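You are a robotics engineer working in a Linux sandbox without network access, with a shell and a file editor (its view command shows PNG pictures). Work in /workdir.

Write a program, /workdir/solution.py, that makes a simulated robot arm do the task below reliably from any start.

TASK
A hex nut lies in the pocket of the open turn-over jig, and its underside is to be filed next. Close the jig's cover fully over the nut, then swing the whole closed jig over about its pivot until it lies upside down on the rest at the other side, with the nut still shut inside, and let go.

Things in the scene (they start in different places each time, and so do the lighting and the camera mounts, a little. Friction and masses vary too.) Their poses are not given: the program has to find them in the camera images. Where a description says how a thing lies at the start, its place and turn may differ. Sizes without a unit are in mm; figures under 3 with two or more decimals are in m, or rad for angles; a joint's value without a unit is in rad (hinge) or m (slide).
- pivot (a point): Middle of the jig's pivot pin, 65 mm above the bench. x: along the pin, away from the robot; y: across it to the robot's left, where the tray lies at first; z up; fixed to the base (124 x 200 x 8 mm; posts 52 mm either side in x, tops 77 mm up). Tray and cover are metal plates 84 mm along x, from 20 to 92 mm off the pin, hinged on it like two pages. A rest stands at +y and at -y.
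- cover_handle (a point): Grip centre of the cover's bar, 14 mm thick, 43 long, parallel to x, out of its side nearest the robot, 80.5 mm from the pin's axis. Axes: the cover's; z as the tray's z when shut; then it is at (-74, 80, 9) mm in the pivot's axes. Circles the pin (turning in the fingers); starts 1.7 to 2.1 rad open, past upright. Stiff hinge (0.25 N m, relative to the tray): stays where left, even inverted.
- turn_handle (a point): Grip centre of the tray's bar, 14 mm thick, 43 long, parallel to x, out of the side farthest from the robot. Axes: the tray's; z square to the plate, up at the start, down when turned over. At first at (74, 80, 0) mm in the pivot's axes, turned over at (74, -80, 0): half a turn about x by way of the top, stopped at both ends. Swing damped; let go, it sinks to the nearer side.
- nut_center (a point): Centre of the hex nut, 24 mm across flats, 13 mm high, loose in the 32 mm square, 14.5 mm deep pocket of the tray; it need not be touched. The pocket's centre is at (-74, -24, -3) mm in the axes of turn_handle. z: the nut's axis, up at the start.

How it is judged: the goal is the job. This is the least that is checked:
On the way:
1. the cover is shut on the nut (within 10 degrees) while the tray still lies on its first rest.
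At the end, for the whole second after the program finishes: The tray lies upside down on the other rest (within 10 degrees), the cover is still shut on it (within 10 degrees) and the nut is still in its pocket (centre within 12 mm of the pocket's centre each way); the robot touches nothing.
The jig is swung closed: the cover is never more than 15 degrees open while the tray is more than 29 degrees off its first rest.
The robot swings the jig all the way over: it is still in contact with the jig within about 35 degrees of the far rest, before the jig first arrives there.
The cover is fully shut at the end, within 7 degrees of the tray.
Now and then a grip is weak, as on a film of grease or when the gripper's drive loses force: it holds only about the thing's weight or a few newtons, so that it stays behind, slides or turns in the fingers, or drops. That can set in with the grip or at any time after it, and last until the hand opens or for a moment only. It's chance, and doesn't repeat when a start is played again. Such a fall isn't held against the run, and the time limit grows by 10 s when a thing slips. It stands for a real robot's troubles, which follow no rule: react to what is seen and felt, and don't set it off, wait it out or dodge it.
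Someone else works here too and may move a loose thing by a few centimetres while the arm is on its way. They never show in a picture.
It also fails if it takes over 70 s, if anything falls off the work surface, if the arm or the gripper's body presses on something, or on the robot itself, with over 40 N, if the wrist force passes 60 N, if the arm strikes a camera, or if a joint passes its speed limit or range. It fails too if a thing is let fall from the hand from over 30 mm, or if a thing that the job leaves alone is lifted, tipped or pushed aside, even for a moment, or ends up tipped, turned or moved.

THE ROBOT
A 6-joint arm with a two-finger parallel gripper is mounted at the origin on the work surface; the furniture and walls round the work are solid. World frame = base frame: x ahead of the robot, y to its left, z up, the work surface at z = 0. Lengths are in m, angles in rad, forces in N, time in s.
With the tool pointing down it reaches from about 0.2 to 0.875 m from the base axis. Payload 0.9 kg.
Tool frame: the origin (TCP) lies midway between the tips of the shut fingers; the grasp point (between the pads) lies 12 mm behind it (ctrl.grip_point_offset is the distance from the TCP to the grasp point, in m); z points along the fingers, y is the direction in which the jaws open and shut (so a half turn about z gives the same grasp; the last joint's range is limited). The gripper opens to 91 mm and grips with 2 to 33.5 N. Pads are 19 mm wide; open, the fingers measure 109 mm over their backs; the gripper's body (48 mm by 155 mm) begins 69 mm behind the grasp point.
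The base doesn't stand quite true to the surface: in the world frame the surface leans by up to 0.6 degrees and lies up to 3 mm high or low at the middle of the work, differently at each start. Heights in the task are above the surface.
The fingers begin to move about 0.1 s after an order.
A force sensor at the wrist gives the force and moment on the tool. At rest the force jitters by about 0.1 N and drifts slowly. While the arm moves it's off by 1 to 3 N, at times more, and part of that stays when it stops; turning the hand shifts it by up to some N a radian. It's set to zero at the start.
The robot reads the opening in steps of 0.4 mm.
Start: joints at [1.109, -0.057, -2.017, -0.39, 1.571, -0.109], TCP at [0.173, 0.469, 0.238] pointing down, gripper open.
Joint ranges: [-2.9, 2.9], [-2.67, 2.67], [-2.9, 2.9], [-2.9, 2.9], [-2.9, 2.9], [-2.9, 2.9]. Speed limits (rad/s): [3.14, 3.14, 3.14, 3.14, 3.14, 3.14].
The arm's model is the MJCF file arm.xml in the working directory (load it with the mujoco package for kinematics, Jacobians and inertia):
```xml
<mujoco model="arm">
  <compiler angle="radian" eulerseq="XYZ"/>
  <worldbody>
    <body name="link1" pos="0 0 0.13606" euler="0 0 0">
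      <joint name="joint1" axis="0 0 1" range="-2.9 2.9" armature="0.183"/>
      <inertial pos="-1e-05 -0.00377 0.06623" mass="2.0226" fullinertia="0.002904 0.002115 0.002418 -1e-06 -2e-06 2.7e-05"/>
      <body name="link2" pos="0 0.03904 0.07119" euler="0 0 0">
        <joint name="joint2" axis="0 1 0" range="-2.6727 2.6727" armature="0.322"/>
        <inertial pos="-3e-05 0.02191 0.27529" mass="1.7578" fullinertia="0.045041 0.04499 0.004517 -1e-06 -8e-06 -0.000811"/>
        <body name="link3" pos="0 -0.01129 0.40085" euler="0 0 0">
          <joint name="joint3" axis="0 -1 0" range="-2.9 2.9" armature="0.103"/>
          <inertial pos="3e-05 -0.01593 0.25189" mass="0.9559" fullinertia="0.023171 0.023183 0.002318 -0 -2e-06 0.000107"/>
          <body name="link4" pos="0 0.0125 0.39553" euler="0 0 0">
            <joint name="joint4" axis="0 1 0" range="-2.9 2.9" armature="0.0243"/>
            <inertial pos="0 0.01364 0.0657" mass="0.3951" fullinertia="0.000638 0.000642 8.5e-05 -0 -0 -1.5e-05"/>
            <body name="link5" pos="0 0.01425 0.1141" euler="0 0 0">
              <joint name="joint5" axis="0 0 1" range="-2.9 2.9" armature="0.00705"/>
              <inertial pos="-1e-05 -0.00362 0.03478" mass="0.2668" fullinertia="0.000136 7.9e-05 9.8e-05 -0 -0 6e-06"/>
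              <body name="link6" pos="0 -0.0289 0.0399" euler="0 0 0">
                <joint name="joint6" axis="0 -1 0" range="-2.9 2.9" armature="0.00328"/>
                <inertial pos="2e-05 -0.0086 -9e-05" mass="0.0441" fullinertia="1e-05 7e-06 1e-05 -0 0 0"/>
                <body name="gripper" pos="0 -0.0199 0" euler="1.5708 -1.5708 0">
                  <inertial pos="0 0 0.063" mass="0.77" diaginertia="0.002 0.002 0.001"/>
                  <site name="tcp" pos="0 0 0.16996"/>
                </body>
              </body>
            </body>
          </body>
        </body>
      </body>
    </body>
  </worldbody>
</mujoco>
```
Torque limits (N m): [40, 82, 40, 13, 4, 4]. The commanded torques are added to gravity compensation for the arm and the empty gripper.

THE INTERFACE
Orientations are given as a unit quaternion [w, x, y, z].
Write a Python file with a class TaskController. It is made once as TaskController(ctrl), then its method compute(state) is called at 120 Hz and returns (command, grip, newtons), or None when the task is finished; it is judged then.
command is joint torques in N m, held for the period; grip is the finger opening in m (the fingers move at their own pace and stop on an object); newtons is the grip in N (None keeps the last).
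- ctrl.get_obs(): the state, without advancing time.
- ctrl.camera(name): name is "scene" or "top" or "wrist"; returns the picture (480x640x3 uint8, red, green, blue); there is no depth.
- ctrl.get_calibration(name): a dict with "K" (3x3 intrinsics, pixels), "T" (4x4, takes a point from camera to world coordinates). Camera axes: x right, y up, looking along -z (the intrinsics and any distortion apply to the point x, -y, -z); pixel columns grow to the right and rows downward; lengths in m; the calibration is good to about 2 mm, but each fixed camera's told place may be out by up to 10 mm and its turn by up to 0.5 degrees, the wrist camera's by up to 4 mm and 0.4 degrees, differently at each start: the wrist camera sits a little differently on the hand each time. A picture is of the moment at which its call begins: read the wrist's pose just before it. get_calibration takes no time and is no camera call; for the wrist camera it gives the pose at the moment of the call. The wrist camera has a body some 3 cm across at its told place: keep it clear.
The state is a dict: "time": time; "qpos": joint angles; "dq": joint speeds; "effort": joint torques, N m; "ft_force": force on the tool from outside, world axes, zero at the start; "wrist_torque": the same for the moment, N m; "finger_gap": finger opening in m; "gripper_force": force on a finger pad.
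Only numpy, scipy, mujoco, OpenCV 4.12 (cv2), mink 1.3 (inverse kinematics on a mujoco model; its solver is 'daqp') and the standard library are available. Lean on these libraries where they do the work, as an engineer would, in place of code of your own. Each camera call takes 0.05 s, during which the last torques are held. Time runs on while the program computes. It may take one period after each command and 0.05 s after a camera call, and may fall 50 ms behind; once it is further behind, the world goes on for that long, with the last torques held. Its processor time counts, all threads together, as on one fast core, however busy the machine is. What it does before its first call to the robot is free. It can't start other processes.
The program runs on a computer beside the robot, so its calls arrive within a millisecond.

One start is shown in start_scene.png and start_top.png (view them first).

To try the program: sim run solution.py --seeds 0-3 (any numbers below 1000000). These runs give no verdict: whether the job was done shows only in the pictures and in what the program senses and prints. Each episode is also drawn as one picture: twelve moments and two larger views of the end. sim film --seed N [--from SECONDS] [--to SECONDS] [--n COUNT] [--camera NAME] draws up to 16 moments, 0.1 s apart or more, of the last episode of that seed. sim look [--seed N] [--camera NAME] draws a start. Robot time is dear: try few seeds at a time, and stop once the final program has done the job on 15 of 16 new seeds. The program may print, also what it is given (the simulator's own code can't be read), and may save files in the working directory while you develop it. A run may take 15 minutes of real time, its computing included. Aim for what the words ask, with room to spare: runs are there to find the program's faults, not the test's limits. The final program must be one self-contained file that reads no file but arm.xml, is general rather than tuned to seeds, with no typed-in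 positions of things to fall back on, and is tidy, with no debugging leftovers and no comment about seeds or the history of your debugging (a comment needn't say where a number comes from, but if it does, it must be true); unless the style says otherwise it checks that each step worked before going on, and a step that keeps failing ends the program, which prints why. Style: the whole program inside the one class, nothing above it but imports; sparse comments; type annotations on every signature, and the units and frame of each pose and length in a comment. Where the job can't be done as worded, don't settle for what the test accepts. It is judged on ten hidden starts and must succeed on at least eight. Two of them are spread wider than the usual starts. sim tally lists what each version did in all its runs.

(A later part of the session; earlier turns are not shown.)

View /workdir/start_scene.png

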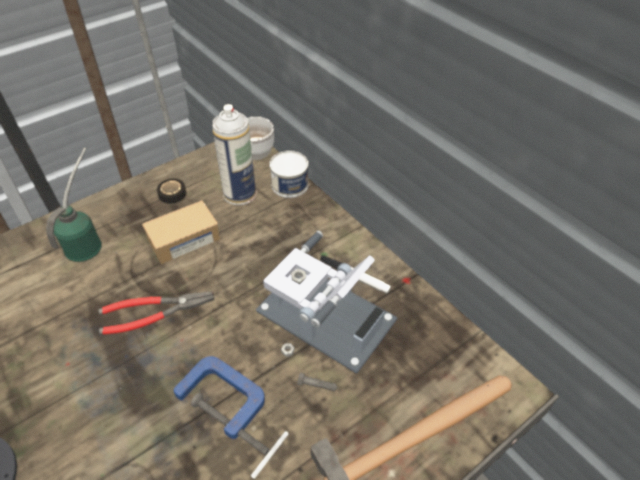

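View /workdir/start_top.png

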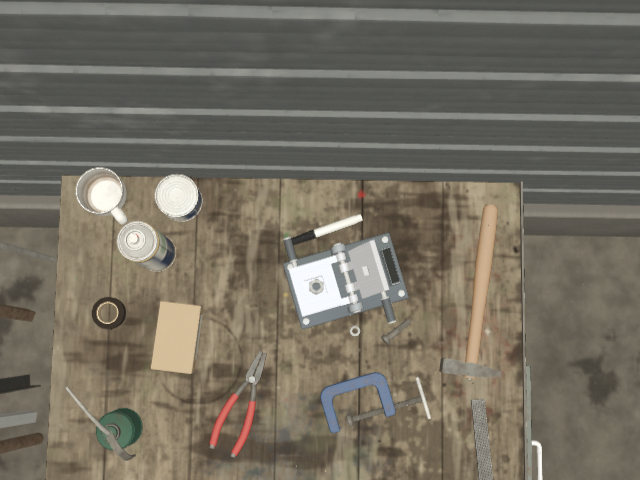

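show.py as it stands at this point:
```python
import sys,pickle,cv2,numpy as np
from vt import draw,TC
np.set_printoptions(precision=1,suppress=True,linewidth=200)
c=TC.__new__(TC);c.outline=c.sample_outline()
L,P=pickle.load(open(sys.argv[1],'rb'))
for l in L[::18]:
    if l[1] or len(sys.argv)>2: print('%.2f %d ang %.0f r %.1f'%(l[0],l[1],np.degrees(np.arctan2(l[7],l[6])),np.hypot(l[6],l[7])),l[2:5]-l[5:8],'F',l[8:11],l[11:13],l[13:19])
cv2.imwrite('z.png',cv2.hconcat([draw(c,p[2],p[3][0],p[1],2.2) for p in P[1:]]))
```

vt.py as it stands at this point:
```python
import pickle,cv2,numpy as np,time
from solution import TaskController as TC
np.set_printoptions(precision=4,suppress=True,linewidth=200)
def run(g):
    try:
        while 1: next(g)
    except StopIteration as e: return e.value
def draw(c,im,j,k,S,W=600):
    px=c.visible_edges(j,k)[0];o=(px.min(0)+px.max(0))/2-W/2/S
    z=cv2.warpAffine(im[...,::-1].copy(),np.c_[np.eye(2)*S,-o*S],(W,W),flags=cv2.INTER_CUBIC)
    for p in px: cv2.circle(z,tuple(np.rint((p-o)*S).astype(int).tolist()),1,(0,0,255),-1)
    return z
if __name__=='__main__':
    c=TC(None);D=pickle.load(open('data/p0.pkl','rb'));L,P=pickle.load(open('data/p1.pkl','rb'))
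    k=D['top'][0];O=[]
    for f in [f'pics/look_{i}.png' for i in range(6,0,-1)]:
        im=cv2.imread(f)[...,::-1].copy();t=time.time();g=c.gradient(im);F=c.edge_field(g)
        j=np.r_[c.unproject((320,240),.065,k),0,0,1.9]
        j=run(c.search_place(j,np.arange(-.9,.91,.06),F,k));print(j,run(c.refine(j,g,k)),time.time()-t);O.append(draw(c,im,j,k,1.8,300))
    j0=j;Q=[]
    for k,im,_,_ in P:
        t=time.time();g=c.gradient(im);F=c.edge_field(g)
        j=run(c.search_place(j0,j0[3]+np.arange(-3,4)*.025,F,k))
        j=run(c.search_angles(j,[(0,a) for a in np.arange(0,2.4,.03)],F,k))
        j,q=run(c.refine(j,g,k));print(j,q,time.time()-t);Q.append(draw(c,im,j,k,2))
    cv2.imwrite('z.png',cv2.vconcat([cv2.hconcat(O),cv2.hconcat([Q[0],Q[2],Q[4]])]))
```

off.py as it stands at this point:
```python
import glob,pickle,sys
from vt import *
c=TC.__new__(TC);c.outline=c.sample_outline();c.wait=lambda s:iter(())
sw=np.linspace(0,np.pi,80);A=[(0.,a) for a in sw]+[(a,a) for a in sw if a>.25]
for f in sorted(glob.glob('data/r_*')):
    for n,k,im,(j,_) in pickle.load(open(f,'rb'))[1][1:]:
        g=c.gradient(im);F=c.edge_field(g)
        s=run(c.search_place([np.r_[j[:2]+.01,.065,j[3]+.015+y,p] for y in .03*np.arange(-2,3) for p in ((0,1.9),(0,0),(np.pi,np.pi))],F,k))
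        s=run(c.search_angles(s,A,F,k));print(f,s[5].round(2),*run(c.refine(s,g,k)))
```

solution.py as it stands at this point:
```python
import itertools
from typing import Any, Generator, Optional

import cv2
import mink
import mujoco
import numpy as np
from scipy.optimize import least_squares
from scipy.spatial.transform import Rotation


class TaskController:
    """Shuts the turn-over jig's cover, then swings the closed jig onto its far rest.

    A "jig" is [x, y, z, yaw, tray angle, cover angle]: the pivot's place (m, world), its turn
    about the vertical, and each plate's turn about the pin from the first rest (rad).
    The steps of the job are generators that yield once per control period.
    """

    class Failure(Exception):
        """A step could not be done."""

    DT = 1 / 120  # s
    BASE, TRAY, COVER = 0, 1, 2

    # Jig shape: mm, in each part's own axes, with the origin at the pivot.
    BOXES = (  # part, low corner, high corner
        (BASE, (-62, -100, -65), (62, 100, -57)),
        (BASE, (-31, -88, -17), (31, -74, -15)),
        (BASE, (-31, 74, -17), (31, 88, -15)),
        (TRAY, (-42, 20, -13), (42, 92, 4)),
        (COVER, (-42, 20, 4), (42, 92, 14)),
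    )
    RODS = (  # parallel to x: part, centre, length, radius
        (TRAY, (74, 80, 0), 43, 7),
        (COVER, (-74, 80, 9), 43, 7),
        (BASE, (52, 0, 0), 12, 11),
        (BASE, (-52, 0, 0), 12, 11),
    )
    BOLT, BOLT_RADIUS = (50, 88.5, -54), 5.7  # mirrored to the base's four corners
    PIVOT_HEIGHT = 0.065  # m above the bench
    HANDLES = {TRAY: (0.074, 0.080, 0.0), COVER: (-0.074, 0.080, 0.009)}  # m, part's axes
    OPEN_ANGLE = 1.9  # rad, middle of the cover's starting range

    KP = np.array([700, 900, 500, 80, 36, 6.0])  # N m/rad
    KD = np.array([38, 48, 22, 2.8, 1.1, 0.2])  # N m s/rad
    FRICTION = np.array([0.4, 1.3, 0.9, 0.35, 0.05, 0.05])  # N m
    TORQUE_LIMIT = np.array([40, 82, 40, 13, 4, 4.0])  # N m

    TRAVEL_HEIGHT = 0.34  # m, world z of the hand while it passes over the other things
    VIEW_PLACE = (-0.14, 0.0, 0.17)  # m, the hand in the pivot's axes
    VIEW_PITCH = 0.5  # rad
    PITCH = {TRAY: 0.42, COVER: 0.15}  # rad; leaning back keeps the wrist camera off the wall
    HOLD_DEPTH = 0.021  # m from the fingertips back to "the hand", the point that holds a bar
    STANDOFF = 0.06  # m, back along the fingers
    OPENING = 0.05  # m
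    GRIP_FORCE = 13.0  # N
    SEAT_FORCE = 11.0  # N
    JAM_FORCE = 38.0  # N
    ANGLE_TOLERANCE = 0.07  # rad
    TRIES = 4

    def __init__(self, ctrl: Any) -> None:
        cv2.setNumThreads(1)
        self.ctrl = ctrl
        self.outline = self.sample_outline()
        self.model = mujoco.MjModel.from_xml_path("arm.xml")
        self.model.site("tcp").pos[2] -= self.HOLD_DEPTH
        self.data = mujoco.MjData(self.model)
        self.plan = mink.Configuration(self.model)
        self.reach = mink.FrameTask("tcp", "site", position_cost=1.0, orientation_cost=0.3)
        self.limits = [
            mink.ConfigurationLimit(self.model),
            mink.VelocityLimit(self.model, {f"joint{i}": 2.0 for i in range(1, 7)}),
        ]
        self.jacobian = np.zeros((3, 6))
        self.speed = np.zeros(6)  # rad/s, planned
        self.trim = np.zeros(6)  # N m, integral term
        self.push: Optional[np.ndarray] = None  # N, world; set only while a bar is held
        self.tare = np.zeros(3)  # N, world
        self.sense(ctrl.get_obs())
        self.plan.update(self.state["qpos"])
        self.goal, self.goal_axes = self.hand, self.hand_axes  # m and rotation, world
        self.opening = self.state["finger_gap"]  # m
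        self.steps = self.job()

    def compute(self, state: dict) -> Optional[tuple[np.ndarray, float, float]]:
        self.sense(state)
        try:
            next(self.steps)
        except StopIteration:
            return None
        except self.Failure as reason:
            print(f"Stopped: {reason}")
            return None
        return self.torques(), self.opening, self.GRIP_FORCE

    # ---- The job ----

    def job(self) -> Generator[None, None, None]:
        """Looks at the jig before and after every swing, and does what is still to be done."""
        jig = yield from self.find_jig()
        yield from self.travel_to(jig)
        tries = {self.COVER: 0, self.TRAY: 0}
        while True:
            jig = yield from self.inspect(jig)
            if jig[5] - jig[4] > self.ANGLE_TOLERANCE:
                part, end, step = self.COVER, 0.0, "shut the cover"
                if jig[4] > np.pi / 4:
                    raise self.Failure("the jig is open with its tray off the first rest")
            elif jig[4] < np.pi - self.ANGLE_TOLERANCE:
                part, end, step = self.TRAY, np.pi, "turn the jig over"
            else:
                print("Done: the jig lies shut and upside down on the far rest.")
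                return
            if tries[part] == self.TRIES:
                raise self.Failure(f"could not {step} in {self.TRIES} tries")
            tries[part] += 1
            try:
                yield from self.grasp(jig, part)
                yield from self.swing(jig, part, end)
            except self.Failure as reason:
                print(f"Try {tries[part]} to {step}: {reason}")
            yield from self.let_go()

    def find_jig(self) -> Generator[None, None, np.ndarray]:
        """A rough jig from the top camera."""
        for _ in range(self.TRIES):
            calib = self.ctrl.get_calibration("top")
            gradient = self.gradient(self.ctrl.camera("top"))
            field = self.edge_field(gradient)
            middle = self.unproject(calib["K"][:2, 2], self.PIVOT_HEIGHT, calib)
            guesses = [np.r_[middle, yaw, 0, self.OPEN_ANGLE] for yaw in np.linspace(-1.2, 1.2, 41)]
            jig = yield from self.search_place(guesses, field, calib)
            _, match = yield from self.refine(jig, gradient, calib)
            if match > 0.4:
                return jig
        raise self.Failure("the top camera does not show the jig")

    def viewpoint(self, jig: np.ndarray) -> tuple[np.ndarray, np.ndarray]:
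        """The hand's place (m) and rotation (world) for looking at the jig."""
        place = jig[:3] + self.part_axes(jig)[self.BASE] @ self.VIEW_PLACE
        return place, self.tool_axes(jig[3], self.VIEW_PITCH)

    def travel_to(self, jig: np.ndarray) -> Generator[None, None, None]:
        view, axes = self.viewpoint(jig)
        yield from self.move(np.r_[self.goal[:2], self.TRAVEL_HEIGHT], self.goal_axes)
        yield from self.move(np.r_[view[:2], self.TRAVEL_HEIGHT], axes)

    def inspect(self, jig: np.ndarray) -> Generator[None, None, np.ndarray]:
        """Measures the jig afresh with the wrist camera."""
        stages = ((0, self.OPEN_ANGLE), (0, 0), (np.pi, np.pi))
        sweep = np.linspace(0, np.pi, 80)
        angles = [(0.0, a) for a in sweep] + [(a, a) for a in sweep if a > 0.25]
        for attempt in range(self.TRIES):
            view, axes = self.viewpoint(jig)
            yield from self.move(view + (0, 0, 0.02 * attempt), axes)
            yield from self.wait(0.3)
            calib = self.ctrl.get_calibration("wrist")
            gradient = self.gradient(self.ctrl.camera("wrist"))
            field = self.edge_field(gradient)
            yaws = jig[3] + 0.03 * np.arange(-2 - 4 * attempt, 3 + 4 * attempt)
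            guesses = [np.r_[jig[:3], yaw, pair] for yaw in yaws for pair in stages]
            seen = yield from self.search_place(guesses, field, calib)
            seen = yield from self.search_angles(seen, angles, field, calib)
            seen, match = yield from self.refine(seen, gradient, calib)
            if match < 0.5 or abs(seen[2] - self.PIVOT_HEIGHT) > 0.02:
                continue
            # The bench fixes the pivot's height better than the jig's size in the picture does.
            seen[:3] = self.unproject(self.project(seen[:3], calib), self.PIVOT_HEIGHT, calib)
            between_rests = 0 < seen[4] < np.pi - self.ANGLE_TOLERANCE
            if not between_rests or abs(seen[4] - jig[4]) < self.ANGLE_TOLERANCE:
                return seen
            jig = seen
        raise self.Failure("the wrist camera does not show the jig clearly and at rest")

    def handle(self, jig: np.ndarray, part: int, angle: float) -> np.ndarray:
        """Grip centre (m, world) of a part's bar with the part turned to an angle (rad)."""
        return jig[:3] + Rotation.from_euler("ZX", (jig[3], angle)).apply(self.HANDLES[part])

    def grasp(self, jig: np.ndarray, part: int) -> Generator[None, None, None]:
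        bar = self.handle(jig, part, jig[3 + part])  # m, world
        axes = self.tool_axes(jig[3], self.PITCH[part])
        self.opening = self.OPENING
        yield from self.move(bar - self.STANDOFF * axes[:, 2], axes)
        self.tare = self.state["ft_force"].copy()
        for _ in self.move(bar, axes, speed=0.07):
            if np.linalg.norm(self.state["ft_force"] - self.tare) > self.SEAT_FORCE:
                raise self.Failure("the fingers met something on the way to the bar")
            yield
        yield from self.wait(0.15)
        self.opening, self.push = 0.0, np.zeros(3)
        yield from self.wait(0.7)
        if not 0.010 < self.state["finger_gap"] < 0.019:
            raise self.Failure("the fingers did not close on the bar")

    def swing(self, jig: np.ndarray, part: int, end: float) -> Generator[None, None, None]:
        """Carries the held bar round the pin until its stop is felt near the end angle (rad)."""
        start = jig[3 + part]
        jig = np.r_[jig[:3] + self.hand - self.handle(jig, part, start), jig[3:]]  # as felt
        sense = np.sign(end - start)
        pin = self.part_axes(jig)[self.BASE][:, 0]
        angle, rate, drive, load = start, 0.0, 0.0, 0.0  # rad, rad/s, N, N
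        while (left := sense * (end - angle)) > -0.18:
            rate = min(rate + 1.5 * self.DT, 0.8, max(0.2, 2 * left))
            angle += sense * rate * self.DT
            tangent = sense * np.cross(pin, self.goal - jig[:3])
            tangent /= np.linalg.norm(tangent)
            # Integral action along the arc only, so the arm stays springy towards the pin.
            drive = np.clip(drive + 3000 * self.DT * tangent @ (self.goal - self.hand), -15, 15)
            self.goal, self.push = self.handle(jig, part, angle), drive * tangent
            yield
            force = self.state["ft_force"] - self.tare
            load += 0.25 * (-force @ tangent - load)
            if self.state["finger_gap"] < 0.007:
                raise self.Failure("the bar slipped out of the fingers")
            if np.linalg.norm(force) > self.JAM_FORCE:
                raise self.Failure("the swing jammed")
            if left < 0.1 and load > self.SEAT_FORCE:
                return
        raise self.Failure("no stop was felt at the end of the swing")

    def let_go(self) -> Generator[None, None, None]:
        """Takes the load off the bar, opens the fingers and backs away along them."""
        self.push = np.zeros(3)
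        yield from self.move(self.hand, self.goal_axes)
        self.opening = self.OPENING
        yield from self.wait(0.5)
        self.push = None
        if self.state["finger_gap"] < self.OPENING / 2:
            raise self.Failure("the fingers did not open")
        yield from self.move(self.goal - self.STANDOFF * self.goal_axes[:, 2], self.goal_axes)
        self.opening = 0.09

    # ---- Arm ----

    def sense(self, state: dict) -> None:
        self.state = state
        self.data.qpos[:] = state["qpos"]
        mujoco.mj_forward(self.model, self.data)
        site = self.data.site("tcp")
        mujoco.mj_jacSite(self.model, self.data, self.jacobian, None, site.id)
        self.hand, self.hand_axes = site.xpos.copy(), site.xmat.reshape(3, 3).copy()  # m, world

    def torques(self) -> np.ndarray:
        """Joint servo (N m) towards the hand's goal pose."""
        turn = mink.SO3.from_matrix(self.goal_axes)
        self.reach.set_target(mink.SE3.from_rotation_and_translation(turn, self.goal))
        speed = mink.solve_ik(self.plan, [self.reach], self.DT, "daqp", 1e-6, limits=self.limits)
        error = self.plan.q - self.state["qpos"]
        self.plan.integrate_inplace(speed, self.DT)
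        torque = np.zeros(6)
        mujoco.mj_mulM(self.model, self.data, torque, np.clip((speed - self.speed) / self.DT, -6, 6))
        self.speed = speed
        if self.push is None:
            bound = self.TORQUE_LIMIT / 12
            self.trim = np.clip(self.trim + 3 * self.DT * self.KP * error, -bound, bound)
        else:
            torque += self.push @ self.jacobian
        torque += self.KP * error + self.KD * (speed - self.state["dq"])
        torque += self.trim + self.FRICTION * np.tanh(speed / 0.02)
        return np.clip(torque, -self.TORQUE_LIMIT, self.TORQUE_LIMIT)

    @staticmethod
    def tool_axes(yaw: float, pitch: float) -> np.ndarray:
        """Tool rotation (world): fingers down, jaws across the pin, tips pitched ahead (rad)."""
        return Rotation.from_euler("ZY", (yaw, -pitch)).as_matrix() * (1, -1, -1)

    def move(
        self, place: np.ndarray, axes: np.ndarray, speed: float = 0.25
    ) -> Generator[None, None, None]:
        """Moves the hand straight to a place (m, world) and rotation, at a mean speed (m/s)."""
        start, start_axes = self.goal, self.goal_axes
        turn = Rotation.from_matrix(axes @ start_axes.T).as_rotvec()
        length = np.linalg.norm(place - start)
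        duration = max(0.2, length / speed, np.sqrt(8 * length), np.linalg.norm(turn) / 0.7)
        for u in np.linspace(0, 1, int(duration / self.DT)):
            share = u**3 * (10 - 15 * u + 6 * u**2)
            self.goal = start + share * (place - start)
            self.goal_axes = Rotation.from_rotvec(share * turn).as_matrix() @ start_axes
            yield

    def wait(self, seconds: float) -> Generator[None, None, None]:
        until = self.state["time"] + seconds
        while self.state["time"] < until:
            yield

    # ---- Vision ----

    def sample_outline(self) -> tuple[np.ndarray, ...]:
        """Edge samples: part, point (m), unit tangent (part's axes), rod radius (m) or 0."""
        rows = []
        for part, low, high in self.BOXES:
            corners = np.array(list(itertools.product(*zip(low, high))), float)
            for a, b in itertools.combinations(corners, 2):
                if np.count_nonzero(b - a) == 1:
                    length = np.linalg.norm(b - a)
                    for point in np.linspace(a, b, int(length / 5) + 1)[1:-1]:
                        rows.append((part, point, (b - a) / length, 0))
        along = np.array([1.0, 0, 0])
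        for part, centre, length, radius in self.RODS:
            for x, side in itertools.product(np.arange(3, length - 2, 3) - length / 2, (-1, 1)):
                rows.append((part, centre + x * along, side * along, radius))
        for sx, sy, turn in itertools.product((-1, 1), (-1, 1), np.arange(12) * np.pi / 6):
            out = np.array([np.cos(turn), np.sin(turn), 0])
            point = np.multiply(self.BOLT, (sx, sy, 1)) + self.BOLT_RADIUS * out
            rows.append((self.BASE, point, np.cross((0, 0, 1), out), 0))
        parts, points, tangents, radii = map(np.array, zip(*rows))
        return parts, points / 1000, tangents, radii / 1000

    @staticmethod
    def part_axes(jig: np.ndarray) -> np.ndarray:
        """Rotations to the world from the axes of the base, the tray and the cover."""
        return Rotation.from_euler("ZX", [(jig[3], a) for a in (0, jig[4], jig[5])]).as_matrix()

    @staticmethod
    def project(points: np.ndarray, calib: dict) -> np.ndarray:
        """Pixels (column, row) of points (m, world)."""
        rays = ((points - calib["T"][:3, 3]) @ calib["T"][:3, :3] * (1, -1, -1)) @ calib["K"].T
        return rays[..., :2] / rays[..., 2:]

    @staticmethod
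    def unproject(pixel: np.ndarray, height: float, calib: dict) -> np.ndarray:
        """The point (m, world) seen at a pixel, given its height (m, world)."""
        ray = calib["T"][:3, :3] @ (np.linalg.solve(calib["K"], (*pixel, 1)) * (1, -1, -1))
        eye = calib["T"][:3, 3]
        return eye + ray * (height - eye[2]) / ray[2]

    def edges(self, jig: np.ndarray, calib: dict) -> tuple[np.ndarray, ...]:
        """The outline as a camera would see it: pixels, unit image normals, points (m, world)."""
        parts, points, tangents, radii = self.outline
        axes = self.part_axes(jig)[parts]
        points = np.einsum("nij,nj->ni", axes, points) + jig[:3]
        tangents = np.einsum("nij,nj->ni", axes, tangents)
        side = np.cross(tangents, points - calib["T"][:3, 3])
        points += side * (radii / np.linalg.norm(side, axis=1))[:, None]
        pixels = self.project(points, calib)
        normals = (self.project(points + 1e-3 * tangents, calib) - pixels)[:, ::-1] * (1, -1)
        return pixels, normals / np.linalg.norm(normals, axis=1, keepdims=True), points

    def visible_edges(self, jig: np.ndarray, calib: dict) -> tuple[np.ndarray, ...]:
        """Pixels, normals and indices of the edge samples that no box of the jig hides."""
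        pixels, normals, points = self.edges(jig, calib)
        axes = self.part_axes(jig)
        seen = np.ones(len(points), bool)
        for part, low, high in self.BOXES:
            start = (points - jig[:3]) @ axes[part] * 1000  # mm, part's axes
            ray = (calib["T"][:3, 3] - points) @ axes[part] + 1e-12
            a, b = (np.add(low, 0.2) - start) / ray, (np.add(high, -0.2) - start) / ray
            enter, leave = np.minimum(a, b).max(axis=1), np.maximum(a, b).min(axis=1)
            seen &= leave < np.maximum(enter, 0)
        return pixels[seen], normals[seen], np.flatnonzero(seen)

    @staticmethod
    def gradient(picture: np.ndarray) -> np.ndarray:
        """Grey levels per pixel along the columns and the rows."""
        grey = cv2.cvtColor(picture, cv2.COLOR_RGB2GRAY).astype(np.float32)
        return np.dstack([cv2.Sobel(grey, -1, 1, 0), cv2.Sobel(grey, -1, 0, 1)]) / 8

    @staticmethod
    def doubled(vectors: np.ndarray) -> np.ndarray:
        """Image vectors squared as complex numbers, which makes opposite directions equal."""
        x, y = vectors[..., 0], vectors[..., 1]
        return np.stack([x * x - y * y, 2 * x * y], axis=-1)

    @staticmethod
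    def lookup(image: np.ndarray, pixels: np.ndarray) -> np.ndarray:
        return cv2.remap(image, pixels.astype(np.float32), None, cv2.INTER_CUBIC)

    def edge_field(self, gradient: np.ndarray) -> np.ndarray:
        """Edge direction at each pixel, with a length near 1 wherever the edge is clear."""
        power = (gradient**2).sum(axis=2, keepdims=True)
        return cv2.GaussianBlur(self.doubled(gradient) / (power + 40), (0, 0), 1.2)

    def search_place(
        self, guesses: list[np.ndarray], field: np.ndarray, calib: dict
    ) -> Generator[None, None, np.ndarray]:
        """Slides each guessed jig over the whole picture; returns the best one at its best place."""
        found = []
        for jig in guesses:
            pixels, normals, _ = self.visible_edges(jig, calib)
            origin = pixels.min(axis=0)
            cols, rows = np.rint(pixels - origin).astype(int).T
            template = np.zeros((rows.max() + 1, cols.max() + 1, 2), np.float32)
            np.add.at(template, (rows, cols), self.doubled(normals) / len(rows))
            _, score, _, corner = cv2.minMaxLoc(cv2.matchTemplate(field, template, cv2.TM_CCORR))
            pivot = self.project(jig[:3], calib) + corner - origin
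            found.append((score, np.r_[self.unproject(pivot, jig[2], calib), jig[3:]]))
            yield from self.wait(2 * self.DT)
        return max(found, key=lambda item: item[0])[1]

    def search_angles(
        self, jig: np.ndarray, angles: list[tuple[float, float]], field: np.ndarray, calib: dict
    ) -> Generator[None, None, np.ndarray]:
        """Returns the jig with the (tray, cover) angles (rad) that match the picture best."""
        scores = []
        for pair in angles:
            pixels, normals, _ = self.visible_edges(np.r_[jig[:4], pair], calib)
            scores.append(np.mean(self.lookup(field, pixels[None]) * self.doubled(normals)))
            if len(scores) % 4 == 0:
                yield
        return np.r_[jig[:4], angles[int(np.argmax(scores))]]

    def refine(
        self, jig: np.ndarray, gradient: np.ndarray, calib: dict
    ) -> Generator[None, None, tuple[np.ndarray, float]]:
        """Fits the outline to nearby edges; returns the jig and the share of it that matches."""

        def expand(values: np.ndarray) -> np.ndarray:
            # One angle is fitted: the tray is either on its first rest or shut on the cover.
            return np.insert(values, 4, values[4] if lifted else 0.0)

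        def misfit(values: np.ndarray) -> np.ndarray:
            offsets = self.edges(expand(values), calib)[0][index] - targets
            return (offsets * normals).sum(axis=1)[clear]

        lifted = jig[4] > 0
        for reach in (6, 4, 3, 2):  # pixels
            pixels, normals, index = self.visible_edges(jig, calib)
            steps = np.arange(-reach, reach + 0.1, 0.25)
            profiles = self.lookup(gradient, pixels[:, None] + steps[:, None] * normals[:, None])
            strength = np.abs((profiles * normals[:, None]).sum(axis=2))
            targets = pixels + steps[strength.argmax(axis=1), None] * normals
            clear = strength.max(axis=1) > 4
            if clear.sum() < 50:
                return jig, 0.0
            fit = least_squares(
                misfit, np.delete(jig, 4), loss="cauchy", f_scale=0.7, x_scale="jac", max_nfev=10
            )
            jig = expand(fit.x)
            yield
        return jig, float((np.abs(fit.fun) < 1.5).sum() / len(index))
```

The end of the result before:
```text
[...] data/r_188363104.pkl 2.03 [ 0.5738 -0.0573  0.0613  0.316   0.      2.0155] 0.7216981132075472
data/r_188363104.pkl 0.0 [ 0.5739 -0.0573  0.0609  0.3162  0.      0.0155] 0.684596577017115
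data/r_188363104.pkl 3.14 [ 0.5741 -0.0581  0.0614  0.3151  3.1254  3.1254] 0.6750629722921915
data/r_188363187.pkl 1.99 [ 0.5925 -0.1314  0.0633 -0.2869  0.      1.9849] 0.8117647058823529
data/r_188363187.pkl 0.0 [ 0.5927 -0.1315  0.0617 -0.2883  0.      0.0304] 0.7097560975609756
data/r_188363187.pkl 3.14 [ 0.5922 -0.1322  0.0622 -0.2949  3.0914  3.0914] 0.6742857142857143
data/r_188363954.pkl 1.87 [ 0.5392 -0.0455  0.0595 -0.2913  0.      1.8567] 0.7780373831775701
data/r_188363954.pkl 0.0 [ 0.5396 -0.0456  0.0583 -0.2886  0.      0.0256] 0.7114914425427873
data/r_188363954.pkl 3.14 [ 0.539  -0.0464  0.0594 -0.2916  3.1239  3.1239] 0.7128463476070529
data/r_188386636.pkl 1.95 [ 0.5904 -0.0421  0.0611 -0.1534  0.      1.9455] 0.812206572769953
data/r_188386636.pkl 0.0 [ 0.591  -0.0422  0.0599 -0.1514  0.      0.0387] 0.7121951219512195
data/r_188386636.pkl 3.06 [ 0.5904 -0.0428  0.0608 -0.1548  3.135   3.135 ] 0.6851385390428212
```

```bash
cd /workdir; sed -i 's/ANGLE_TOLERANCE = 0.07/ANGLE_TOLERANCE = 0.085/' solution.py; cat solution.py wrap.txt > dev.py; sim run dev.py --seeds 6-9
cat > weak.txt <<'E'

B2=TaskController
class TaskController(B2):
    n=0
    def swing(s,j,part,e):
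        s.n+=part==1
        yield from super().swing(j,part,e)
    def compute(s,st):
        r=super().compute(st)
        if r and s.ph and (s.n<=1 or s.L[-1][6]<30): r=(r[0],r[1],2.0)
        return r
E
cat dev.py weak.txt > devw.py; sim run devw.py --seeds 10
```

```text
seed 6: ran (29.32 s)
  peaks (forces smoothed over 0.04 s; joint_speed as a share of its limit): {'wrist_N': 17.64, 'joint_speed': 0.43}
  printed:
    1.1 top [ 0.5672 -0.0258  0.0589 -0.0817  0.      1.9559] 0.87
    6.0 wrist [ 0.5657 -0.0237  0.067  -0.0858  0.      1.9615] 0.8
     swing 2 t 8.5-12.3 end [-73.7  80.7   3.7] Fmax 17.1 gap 12.7..13.5 pad 12.8..13.6
    15.9 wrist [ 0.5659 -0.0236  0.0659 -0.0847  0.      0.0335] 0.66
     swing 1 t 18.9-24.2 end [ 74.8 -79.8  -2.9] Fmax 18.2 gap 13.1..13.9 pad 12.9..13.1
    28.0 wrist [ 0.5658 -0.0242  0.0664 -0.0861  3.1397  3.1397] 0.66
    Done: the jig lies shut and upside down on the far rest.
    data/r_188694124.pkl
seed 7: ran (28.94 s)
  peaks (forces smoothed over 0.04 s; joint_speed as a share of its limit): {'wrist_N': 19.46, 'joint_speed': 0.39}
  printed:
    1.1 top [ 0.5784 -0.0157  0.0552 -0.1854  0.      1.9182] 0.82
    6.0 wrist [ 0.576  -0.0132  0.0638 -0.1906  0.      1.8019] 0.78
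     swing 2 t 8.4-11.9 end [-72.7  78.9   6.3] Fmax 13.6 gap 12.7..13.9 pad 12.9..13.3
    15.4 wrist [ 0.5765 -0.0133  0.0629 -0.1881  0.      0.026 ] 0.69
     swing 1 t 18.5-23.8 end [ 75.3 -81.5  -4.3] Fmax 18.3 gap 13.1..13.9 pad 12.9..13.1
    27.6 wrist [ 0.5757 -0.0139  0.064  -0.1916  3.1315  3.1315] 0.74
    Done: the jig lies shut and upside down on the far rest.
    data/r_188693051.pkl
seed 8: ran (29.57 s)
  peaks (forces smoothed over 0.04 s; joint_speed as a share of its limit): {'wrist_N': 19.55, 'joint_speed': 0.52}
  printed:
    1.1 top [ 0.5276 -0.0334  0.0592  0.2003  0.      1.9005] 0.78
    6.1 wrist [ 0.5263 -0.0269  0.0627  0.1979  0.      2.0704] 0.8
     swing 2 t 8.6-12.5 end [-73.9  79.3   4.4] Fmax 15.1 gap 12.7..13.9 pad 12.8..13.1
    16.0 wrist [ 0.5266 -0.0269  0.0611  0.1989  0.      0.046 ] 0.67
     swing 1 t 19.1-24.4 end [ 76.  -80.2  -3.5] Fmax 21.1 gap 13.1..13.9 pad 12.9..13.1
    28.3 wrist [ 0.5265 -0.0275  0.0611  0.1953  3.1156  3.1156] 0.65
    Done: the jig lies shut and upside down on the far rest.
    data/r_188696018.pkl
seed 9: ran (31.17 s)
  peaks (forces smoothed over 0.04 s; joint_speed as a share of its limit): {'wrist_N': 21.34, 'joint_speed': 0.45}
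  printed:
    1.1 top [ 0.5962 -0.0188  0.0613  0.1932  0.      1.8119] 0.83
    6.2 wrist [ 0.5868 -0.024   0.0627  0.1947  0.      1.8143] 0.76
     swing 2 t 8.6-12.3 end [-73.3  82.1   3.5] Fmax 12.3 gap 12.7..13.9 pad 12.9..13.3
    15.8 wrist [ 0.5871 -0.0239  0.0624  0.1961  0.      0.0165] 0.67
     swing 1 t 18.9-24.0 end [ 75.4 -78.1  -1.1] Fmax 21.0 gap 13.5..13.9 pad 12.9..13.1
    27.8 wrist [ 0.587  -0.0252  0.0641  0.1944  2.8958  2.8958] 0.57
    29.9 wrist [ 0.5875 -0.0243  0.0618  0.1971  3.1161  3.1161] 0.71
    Done: the jig lies shut and upside down on the far rest.
    data/r_188697455.pkl
seed 6 drawn, picture: /workdir/pics/film_12_6.png
seed 7 drawn, picture: /workdir/pics/film_12_7.png
seed 8 drawn, picture: /workdir/pics/film_12_8.png
seed 9 drawn, picture: /workdir/pics/film_12_9.png
4 run
seed 10: ran (30.17 s)
  peaks (forces smoothed over 0.04 s; joint_speed as a share of its limit): {'wrist_N': 15.64, 'joint_speed': 0.43}
  printed:
    1.1 top [ 0.5455 -0.0736  0.0463 -0.2501  0.      1.9187] 0.73
    6.1 wrist [ 0.5451 -0.0741  0.0609 -0.2435  0.      1.805 ] 0.77
     swing 2 t 8.5-12.6 end [-72.6  76.7  -4.3] Fmax 5.0 gap 13.1..38.5 pad 0.0..13.0
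    Try 1 to shut the cover: no stop was felt at the end of the swing
    16.2 wrist [ 0.5453 -0.0742  0.0598 -0.2406  0.      0.0292] 0.7
     swing 1 t 19.3-25.0 end [ 74.2 -83.6 -14.2] Fmax 17.7 gap 13.1..91.2 pad 0.0..13.0
    Try 1 to turn the jig over: no stop was felt at the end of the swing
    28.9 wrist [ 0.5447 -0.0749  0.0609 -0.248   3.1108  3.1108] 0.68
    Done: the jig lies shut and upside down on the far rest.
    data/r_188726252.pkl
seed 10 drawn, picture: /workdir/pics/film_13_10.png
1 run
```

```bash
cd /workdir; python show.py data/r_188726252.pkl | cut -d'[' -f1-4; python show.py data/r_188697455.pkl | tail -3
```

View /workdir/z.png

```bash
cd /workdir; sim film --seed 10 --from 19.3 --to 25.3 --n 16 --camera wrist
```

```text
8.65 2 ang 111 r 81.8 [-0.   0.5  0.2] F [ 2.1  0.1 -0.2] [13.5  2. ] 
8.80 2 ang 110 r 81.8 [0.1 3.  1. ] F [ 2.5 -3.1 -2.4] [13.9  2. ] 
8.95 2 ang 106 r 81.9 [-0.1  2.9  0.4] F [-0.9 -3.9  0.2] [13.9  2. ] 
9.10 2 ang 99 r 81.4 [-0.2  2.1  0.3] F [-1.2 -3.5  1.8] [22.7  2. ] 
9.25 2 ang 91 r 81.6 [-0.2  1.3 -0.5] F [-1.8 -3.6  2.9] [33.9  2. ] 
9.40 2 ang 84 r 82.0 [-0.7  0.6 -1.2] F [-0.8 -3.8  3.1] [37.7  2. ] 
9.55 2 ang 77 r 81.6 [-0.9  0.1 -1.1] F [ 1.3 -1.8  1.3] [15.   1.4] 
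9.70 2 ang 70 r 81.6 [-0.8 -0.6 -1.1] F [ 1.3 -2.3  1.8] [13.9  2. ] 
9.85 2 ang 63 r 80.9 [-0.5 -0.2 -0.8] F [ 1.3 -2.   2.1] [13.9  2. ] 
10.00 2 ang 56 r 80.2 [-0.2  0.1 -0.5] F [ 0.6 -1.7  1.3] [13.9  2. ] 
10.15 2 ang 49 r 79.6 [-0.   0.3 -0.3] F [ 1.1 -2.1  2.3] [13.9  2. ] 
10.30 2 ang 43 r 79.1 [ 0.   0.4 -0.2] F [ 0.6 -1.9  2.5] [13.9  2. ] 
10.45 2 ang 36 r 78.5 [ 0.1  0.9 -0. ] F [ 1.6 -2.6  1. ] [13.9  2. ] 
10.60 2 ang 29 r 77.8 [0.1 1.2 0.1] F [ 1.4 -2.2  1.2] [13.9  2. ] 
10.75 2 ang 23 r 77.4 [0.2 1.4 0.3] F [ 0.8 -2.4  2.9] [13.5  1.9] 
10.90 2 ang 19 r 77.2 [0.2 1.4 0.4] F [ 0.6 -1.4  1.7] [13.1  1.9] 
11.05 2 ang 16 r 77.1 [0.2 1.5 0.5] F [ 0.5 -1.4  1.6] [13.1  1.9] 
11.20 2 ang 13 r 77.0 [0.2 1.5 0.6] F [ 0.3 -1.1  2. ] [13.1  1.9] 
11.35 2 ang 11 r 77.0 [0.2 1.5 0.5] F [ 0.  -1.2  2.5] [13.1  2. ] 
11.50 2 ang 10 r 77.0 [0.2 1.4 0.5] F [ 0.  -1.2  2.2] [13.1  2. ] 
11.65 2 ang 8 r 77.0 [0.2 1.4 0.5] F [-0.3 -0.9  2. ] [13.1  2. ] 
11.80 2 ang 6 r 77.1 [0.2 1.4 0.4] F [-0.4 -0.7  2.3] [13.1  2. ] 
11.95 2 ang 5 r 77.0 [-0.1  1.5  0. ] F [-0.4 -1.1  3. ] [13.1  2. ] 
12.10 2 ang 3 r 76.9 [-0.7  1.6 -0.6] F [ 0.1 -1.   2.9] [13.1  2. ] 
12.25 2 ang 2 r 76.8 [-1.1  1.7 -0.8] F [ 0.6 -1.2  3.1] [13.1  2. ] 
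12.40 2 ang -0 r 76.7 [-1.1  1.7 -0.9] F [ 0.7 -1.1  3.4] [13.1  2. ] 
12.55 2 ang -2 r 76.7 [-1.   1.6 -0.7] F [ 0.8 -1.2  2.9] [13.1  2. ] 
19.35 1 ang -0 r 76.4 [0.1 0.  0.6] F [ 3.6 -0.5 -1.8] [13.9  2.4] 
19.50 1 ang 1 r 76.4 [ 0.6 -0.   2.9] F [ 3.   0.8 -3.7] [13.9  2. ] 
19.65 1 ang 5 r 76.5 [ 0.8 -0.4  3.3] F [ 1.1  0.7 -3.7] [13.9  2. ] 
19.80 1 ang 12 r 77.6 [ 0.2 -1.6  1.8] F [ 0.3  2.3 -3.1] [13.9  2. ] 
19.95 1 ang 19 r 79.6 [-0.2 -3.5  0.8] F [ 1.2  3.3 -3.5] [13.9  2. ] 
20.10 1 ang 26 r 80.5 [-0.3 -4.3  0.3] F [ 0.   5.  -4.6] [16.6  2. ] 
20.25 1 ang 34 r 79.7 [-0.4 -3.3 -0. ] F [-0.9  5.  -3. ] [23.5  2. ] 
20.40 1 ang 41 r 78.9 [-0.5 -2.1 -0.1] F [-1.4  5.1 -2.8] [31.2  2. ] 
20.55 1 ang 49 r 78.3 [-0.6 -1.  -0.2] F [-1.8  4.  -1.2] [40.  2.] 
20.70 1 ang 56 r 78.3 [-0.6 -0.3 -0.2] F [-0.8  4.4 -1.9] [49.3  2. ] 
20.85 1 ang 64 r 78.5 [-0.6  0.  -0.2] F [-0.8  4.2 -1.7] [58.9  2. ] 
21.00 1 ang 71 r 78.9 [-0.6  0.  -0.3] F [-0.8  4.7 -0.1] [69.7  2. ] 
21.15 1 ang 78 r 79.4 [-0.7 -0.1 -0.3] F [-0.7  5.1 -0.2] [82.  2.] 
21.30 1 ang 83 r 80.5 [-0.8 -2.  -0.8] F [-0.9  6.4  1.5] [91.2  2.7] 
21.45 1 ang 87 r 82.9 [-1.3 -7.  -2.9] F [-4.3 10.6  5.8] [91.2  4.6] 
21.60 1 ang 92 r 86.0 [-3.  -8.5 -6.4] F [-4.3 12.9  8.4] [91.2  5.7] 
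21.75 1 ang 104 r 88.9 [-4.2  0.9 -8.1] F [0.9 9.3 5. ] [91.2  3.6] 
21.90 1 ang 117 r 86.9 [-1.1  9.5 -1.9] F [1.9 3.  2.2] [84.3  2. ] 
22.05 1 ang 121 r 83.9 [-0.6  4.4 -0.2] F [4.4 4.3 0.1] [42.4  2. ] 
22.20 1 ang 128 r 80.6 [1.4 2.5 3.5] F [ 5.1  2.8 -3.1] [13.9  2.9] 
22.35 1 ang 135 r 81.6 [1.5 2.4 3.2] F [1.4 1.5 0.1] [13.9  2. ] 
22.50 1 ang 141 r 82.2 [1.4 1.5 2.3] F [ 0.1  0.7 -0.5] [13.9  2. ] 
22.65 1 ang 147 r 82.6 [1.1 0.8 1.6] F [-0.6 -0.  -0.6] [13.9  2. ] 
22.80 1 ang 152 r 82.8 [0.6 0.  0.7] F [-1.   0.3 -0.4] [13.9  2. ] 
22.95 1 ang 159 r 83.0 [ 0.2 -0.3  0.1] F [-0.4  0.2 -0.4] [13.9  2. ] 
23.10 1 ang 164 r 83.3 [ 0.1 -0.1 -0.2] F [ 0.2 -0.1 -0.5] [13.9  2. ] 
23.25 1 ang 168 r 83.6 [ 0.2  0.1 -0. ] F [ 1.1 -0.2 -1.2] [13.9  2. ] 
23.40 1 ang 171 r 83.7 [0.2 0.1 0. ] F [ 1.4 -0.  -1.8] [13.9  2. ] 
23.55 1 ang 174 r 83.7 [0.3 0.2 0.1] F [ 1.8 -0.1 -1.7] [13.9  2. ] 
23.70 1 ang 176 r 83.7 [0.3 0.1 0.2] F [ 1.8  0.6 -2.1] [13.9  2. ] 
23.85 1 ang 177 r 83.7 [0.3 0.1 0.1] F [ 1.4  0.4 -1.9] [13.9  2. ] 
24.00 1 ang 179 r 83.6 [0.3 0.1 0.1] F [ 1.6  0.4 -2.1] [13.9  2. ] 
24.15 1 ang 179 r 83.7 [-0.2  0.1 -1.5] F [-2.1  0.7  1.8] [13.9  2. ] 
24.30 1 ang 180 r 83.7 [-1.1  0.1 -3. ] F [-0.6  0.6  3.1] [13.9  2. ] 
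24.45 1 ang -179 r 83.7 [-1.7  0.3 -3.4] F [0.5 0.7 3.7] [13.9  2. ] 
24.60 1 ang -176 r 83.8 [-1.2  0.4 -2. ] F [1.7 0.2 3.5] [13.1  2. ] 
24.75 1 ang -174 r 84.1 [-0.7  0.6 -1.4] F [ 1.9 -0.4  3.3] [13.1  2. ] 
24.90 1 ang -172 r 84.4 [-0.2  1.  -0.6] F [ 1.5 -0.5  3.2] [13.1  2. ] 
23.55 1 ang 178 r 78.1 [-1.1 -0.1  0.2] F [ 7.  -3.5  0.4] [13.5 13.1] [ -0.7  -2.4  -2.9   0.6  -0.5 -11.5]
23.70 1 ang 180 r 78.1 [-1.1 -0.1  0.2] F [ 6.8 -3.5 -0.2] [13.5 13.1] [ -0.4  -2.3  -2.8   0.5  -1.3 -11.6]
23.85 1 ang -179 r 78.1 [-1.2 -0.  -1.1] F [-2.6 -0.7  5.7] [13.5 13.1] [  0.1  -0.3  -2.1   1.6  -3.1 -11.5]
```

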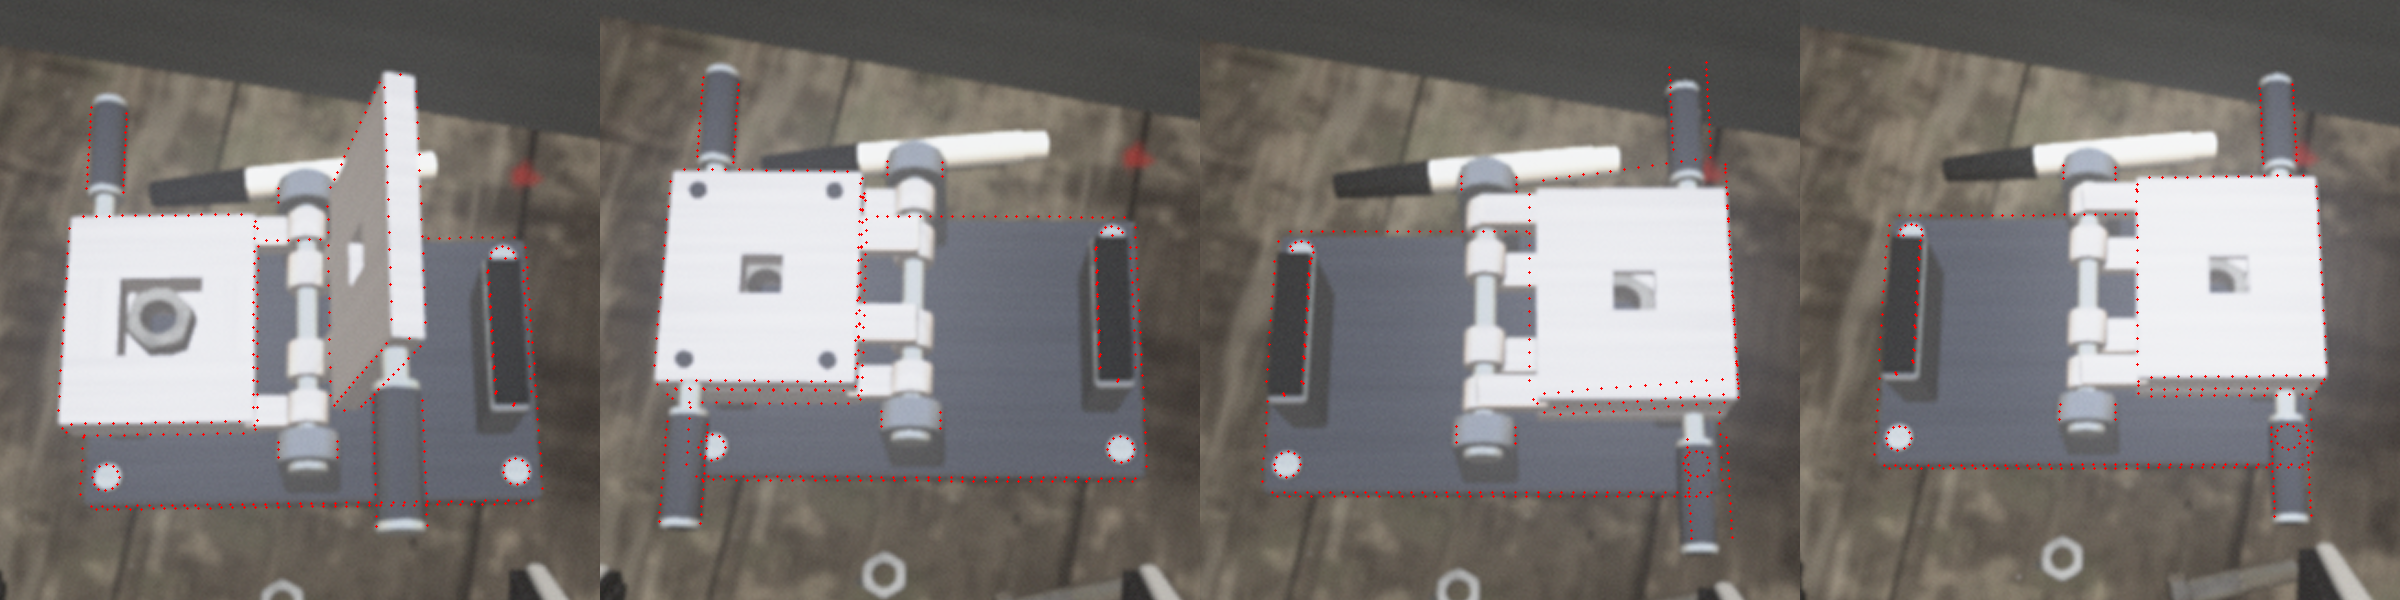

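```text
picture: /workdir/pics/part_0_10.png
```

```bash
cd /workdir; python - <<'E'
s=open('solution.py').read()
a=s.index("        stages = ((0, self.OPEN"); b=s.index("            if match < 0.5")
s=s[:a]+'''        for attempt in range(self.TRIES):
            view, axes = self.viewpoint(jig)
            yield from self.move(view + (0, 0, 0.02 * attempt), axes)
            yield from self.wait(0.3)
            calib = self.ctrl.get_calibration("wrist")
            yaws = jig[3] + 0.03 * np.arange(-2 - 4 * attempt, 3 + 4 * attempt)
            seen, match = yield from self.measure(self.ctrl.camera("wrist"), calib, jig[:3], yaws)
'''+s[b:]
s=s.replace('''    def search_place(''','''    def measure(
        self, picture: np.ndarray, calib: dict, pivot: np.ndarray, yaws: np.ndarray
    ) -> Generator[None, None, tuple[np.ndarray, float]]:
        """The jig in a picture and its match, from a rough pivot (m, world) and yaws (rad)."""
        gradient = self.gradient(picture)
        field = self.edge_field(gradient)
        stages = ((0, self.OPEN_ANGLE), (0, 0), (np.pi, np.pi))
        guesses = [np.r_[pivot, yaw, pair] for yaw in yaws for pair in stages]
        jig = yield from self.search_place(guesses, field, calib)
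        at_stage = yield from self.refine(jig, gradient, calib)
        jig = yield from self.search_angles(at_stage[0], field, calib)
        at_any_angle = yield from self.refine(jig, gradient, calib)
        return max(at_stage, at_any_angle, key=lambda fit: fit[1])

    def search_place(''')
s=s.replace("jig: np.ndarray, angles: list[tuple[float, float]], field","jig: np.ndarray, field")
s=s.replace('''        scores = []
''','''        sweep = np.linspace(0, np.pi, 120)
        angles = [(0.0, a) for a in sweep] + [(a, a) for a in sweep if a > 0.25]
        scores = []
''')
open('solution.py','w').write(s)
w=open('wrap.txt').read()
w=w.replace("def refine","def measure").replace("super().refine","super().measure")
open('wrap.txt','w').write(w)
E
cat > off.py <<'E'
import glob,pickle,sys
from vt import *
c=TC.__new__(TC);c.outline=c.sample_outline();c.wait=lambda s:iter(());rg=np.random.default_rng(0)
for f in sorted(glob.glob('data/r_*')):
    o=''
    for n,k,im,(j,_) in pickle.load(open(f,'rb'))[1][1:]:
        R=[run(c.measure(np.clip(im*g,0,255).astype('uint8'),k,np.r_[j[:2]+rg.uniform(-.025,.025,2),.065],j[3]+rg.uniform(-.05,.05)+.03*np.arange(-2,3))) for g in (.6,1.,1.,1.3)]
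        a=[r[0][5] for r in R];o+=' | %.3f..%.3f m%.2f'%(min(a),max(a),min(r[1] for r in R))
    print(f,o)
E
python off.py
cat > weak.txt <<'E'

B2=TaskController
class TaskController(B2):
    def __init__(s,c): super().__init__(c); s.T={}
    def compute(s,st):
        r=super().compute(st)
        if r and s.ph:
            l=s.L[-1]
            if s.ph not in s.T and ((s.ph==2 and l[7]<50) or (s.ph==1 and l[7]>25)): s.T[s.ph]=st['time']
            if s.ph in s.T and st['time']<s.T[s.ph]+(3 if s.ph==2 else .5): r=(r[0],.06,r[2])
        return r
E
cat solution.py wrap.txt > dev.py; cat dev.py weak.txt > devw.py; sim run devw.py --seeds 11
```

View /workdir/pics/part_0_10.png

```text
data/r_188140463.pkl  | 1.732..1.733 m0.73 | 0.033..0.063 m0.65 | 3.135..3.140 m0.62
data/r_188361567.pkl  | -0.087..1.717 m0.65 | 0.022..0.053 m0.59 | 3.106..3.131 m0.61
data/r_188363104.pkl  | 2.014..2.016 m0.70 | 0.014..0.028 m0.66 | 3.100..3.126 m0.61
data/r_188363187.pkl  | 1.985..1.988 m0.75 | 0.028..0.052 m0.66 | 3.087..3.092 m0.66
data/r_188363954.pkl  | 1.856..1.857 m0.71 | 0.022..0.041 m0.67 | 3.109..3.124 m0.69
data/r_188386636.pkl  | 1.944..1.946 m0.75 | 0.036..0.063 m0.66 | 3.127..3.138 m0.58
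data/r_188693051.pkl  | 1.801..1.803 m0.74 | 0.025..0.041 m0.65 | 3.115..3.132 m0.69
data/r_188694124.pkl  | 1.958..1.961 m0.75 | 0.032..0.054 m0.64 | 3.134..3.141 m0.59
data/r_188696018.pkl  | 2.071..2.076 m0.75 | 0.045..0.071 m0.64 | 3.110..3.117 m0.63
data/r_188697455.pkl  | 1.813..1.814 m0.65 | 0.013..0.032 m0.61 | 3.101..3.124 m0.55 | 3.079..3.119 m0.60
data/r_188726252.pkl  | 1.804..1.805 m0.72 | 0.027..0.043 m0.67 | 3.105..3.110 m0.62
seed 11: ran (49.68 s)
  peaks (forces smoothed over 0.04 s; joint_speed as a share of its limit): {'wrist_N': 18.81, 'joint_speed': 0.36}
  printed:
    6.3 wrist [ 0.5269 -0.0207  0.056  -0.3345  0.      2.0987] 0.71
     swing 2 t 8.8-13.3 end [-73.6  82.8  -4.8] Fmax 19.5 gap 13.9..60.1 pad 0.0..13.0
    Try 1 to shut the cover: no stop was felt at the end of the swing
    17.0 wrist [ 0.5271 -0.0208  0.0558 -0.3346  0.4562  0.4562] 0.68
    19.3 wrist [ 0.527  -0.0207  0.0561 -0.3356  0.      0.4614] 0.67
     swing 2 t 22.0-23.9 end [-73.   82.4   4.9] Fmax 18.9 gap 13.5..13.9 pad 13.0..13.2
    27.6 wrist [ 0.5276 -0.0207  0.0556 -0.3334  0.     -0.0022] 0.62
     swing 1 t 30.7-32.4 end [74.3 35.1 72.1] Fmax 9.8 gap 8.1..60.1 pad 0.0..13.0
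    Try 1 to turn the jig over: the bar slipped out of the fingers
    36.2 wrist [ 0.5273 -0.0207  0.0555 -0.3328  0.      0.0079] 0.64
     swing 1 t 39.3-44.4 end [ 74.9 -77.1   0.2] Fmax 22.2 gap 13.9..13.9 pad 12.9..13.0
    48.4 wrist [ 0.5271 -0.0218  0.0557 -0.3332  3.1216  3.1216] 0.64
    Done: the jig lies shut and upside down on the far rest.
    data/r_188860461.pkl
seed 11 drawn, picture: /workdir/pics/film_14_11.png
1 run
```

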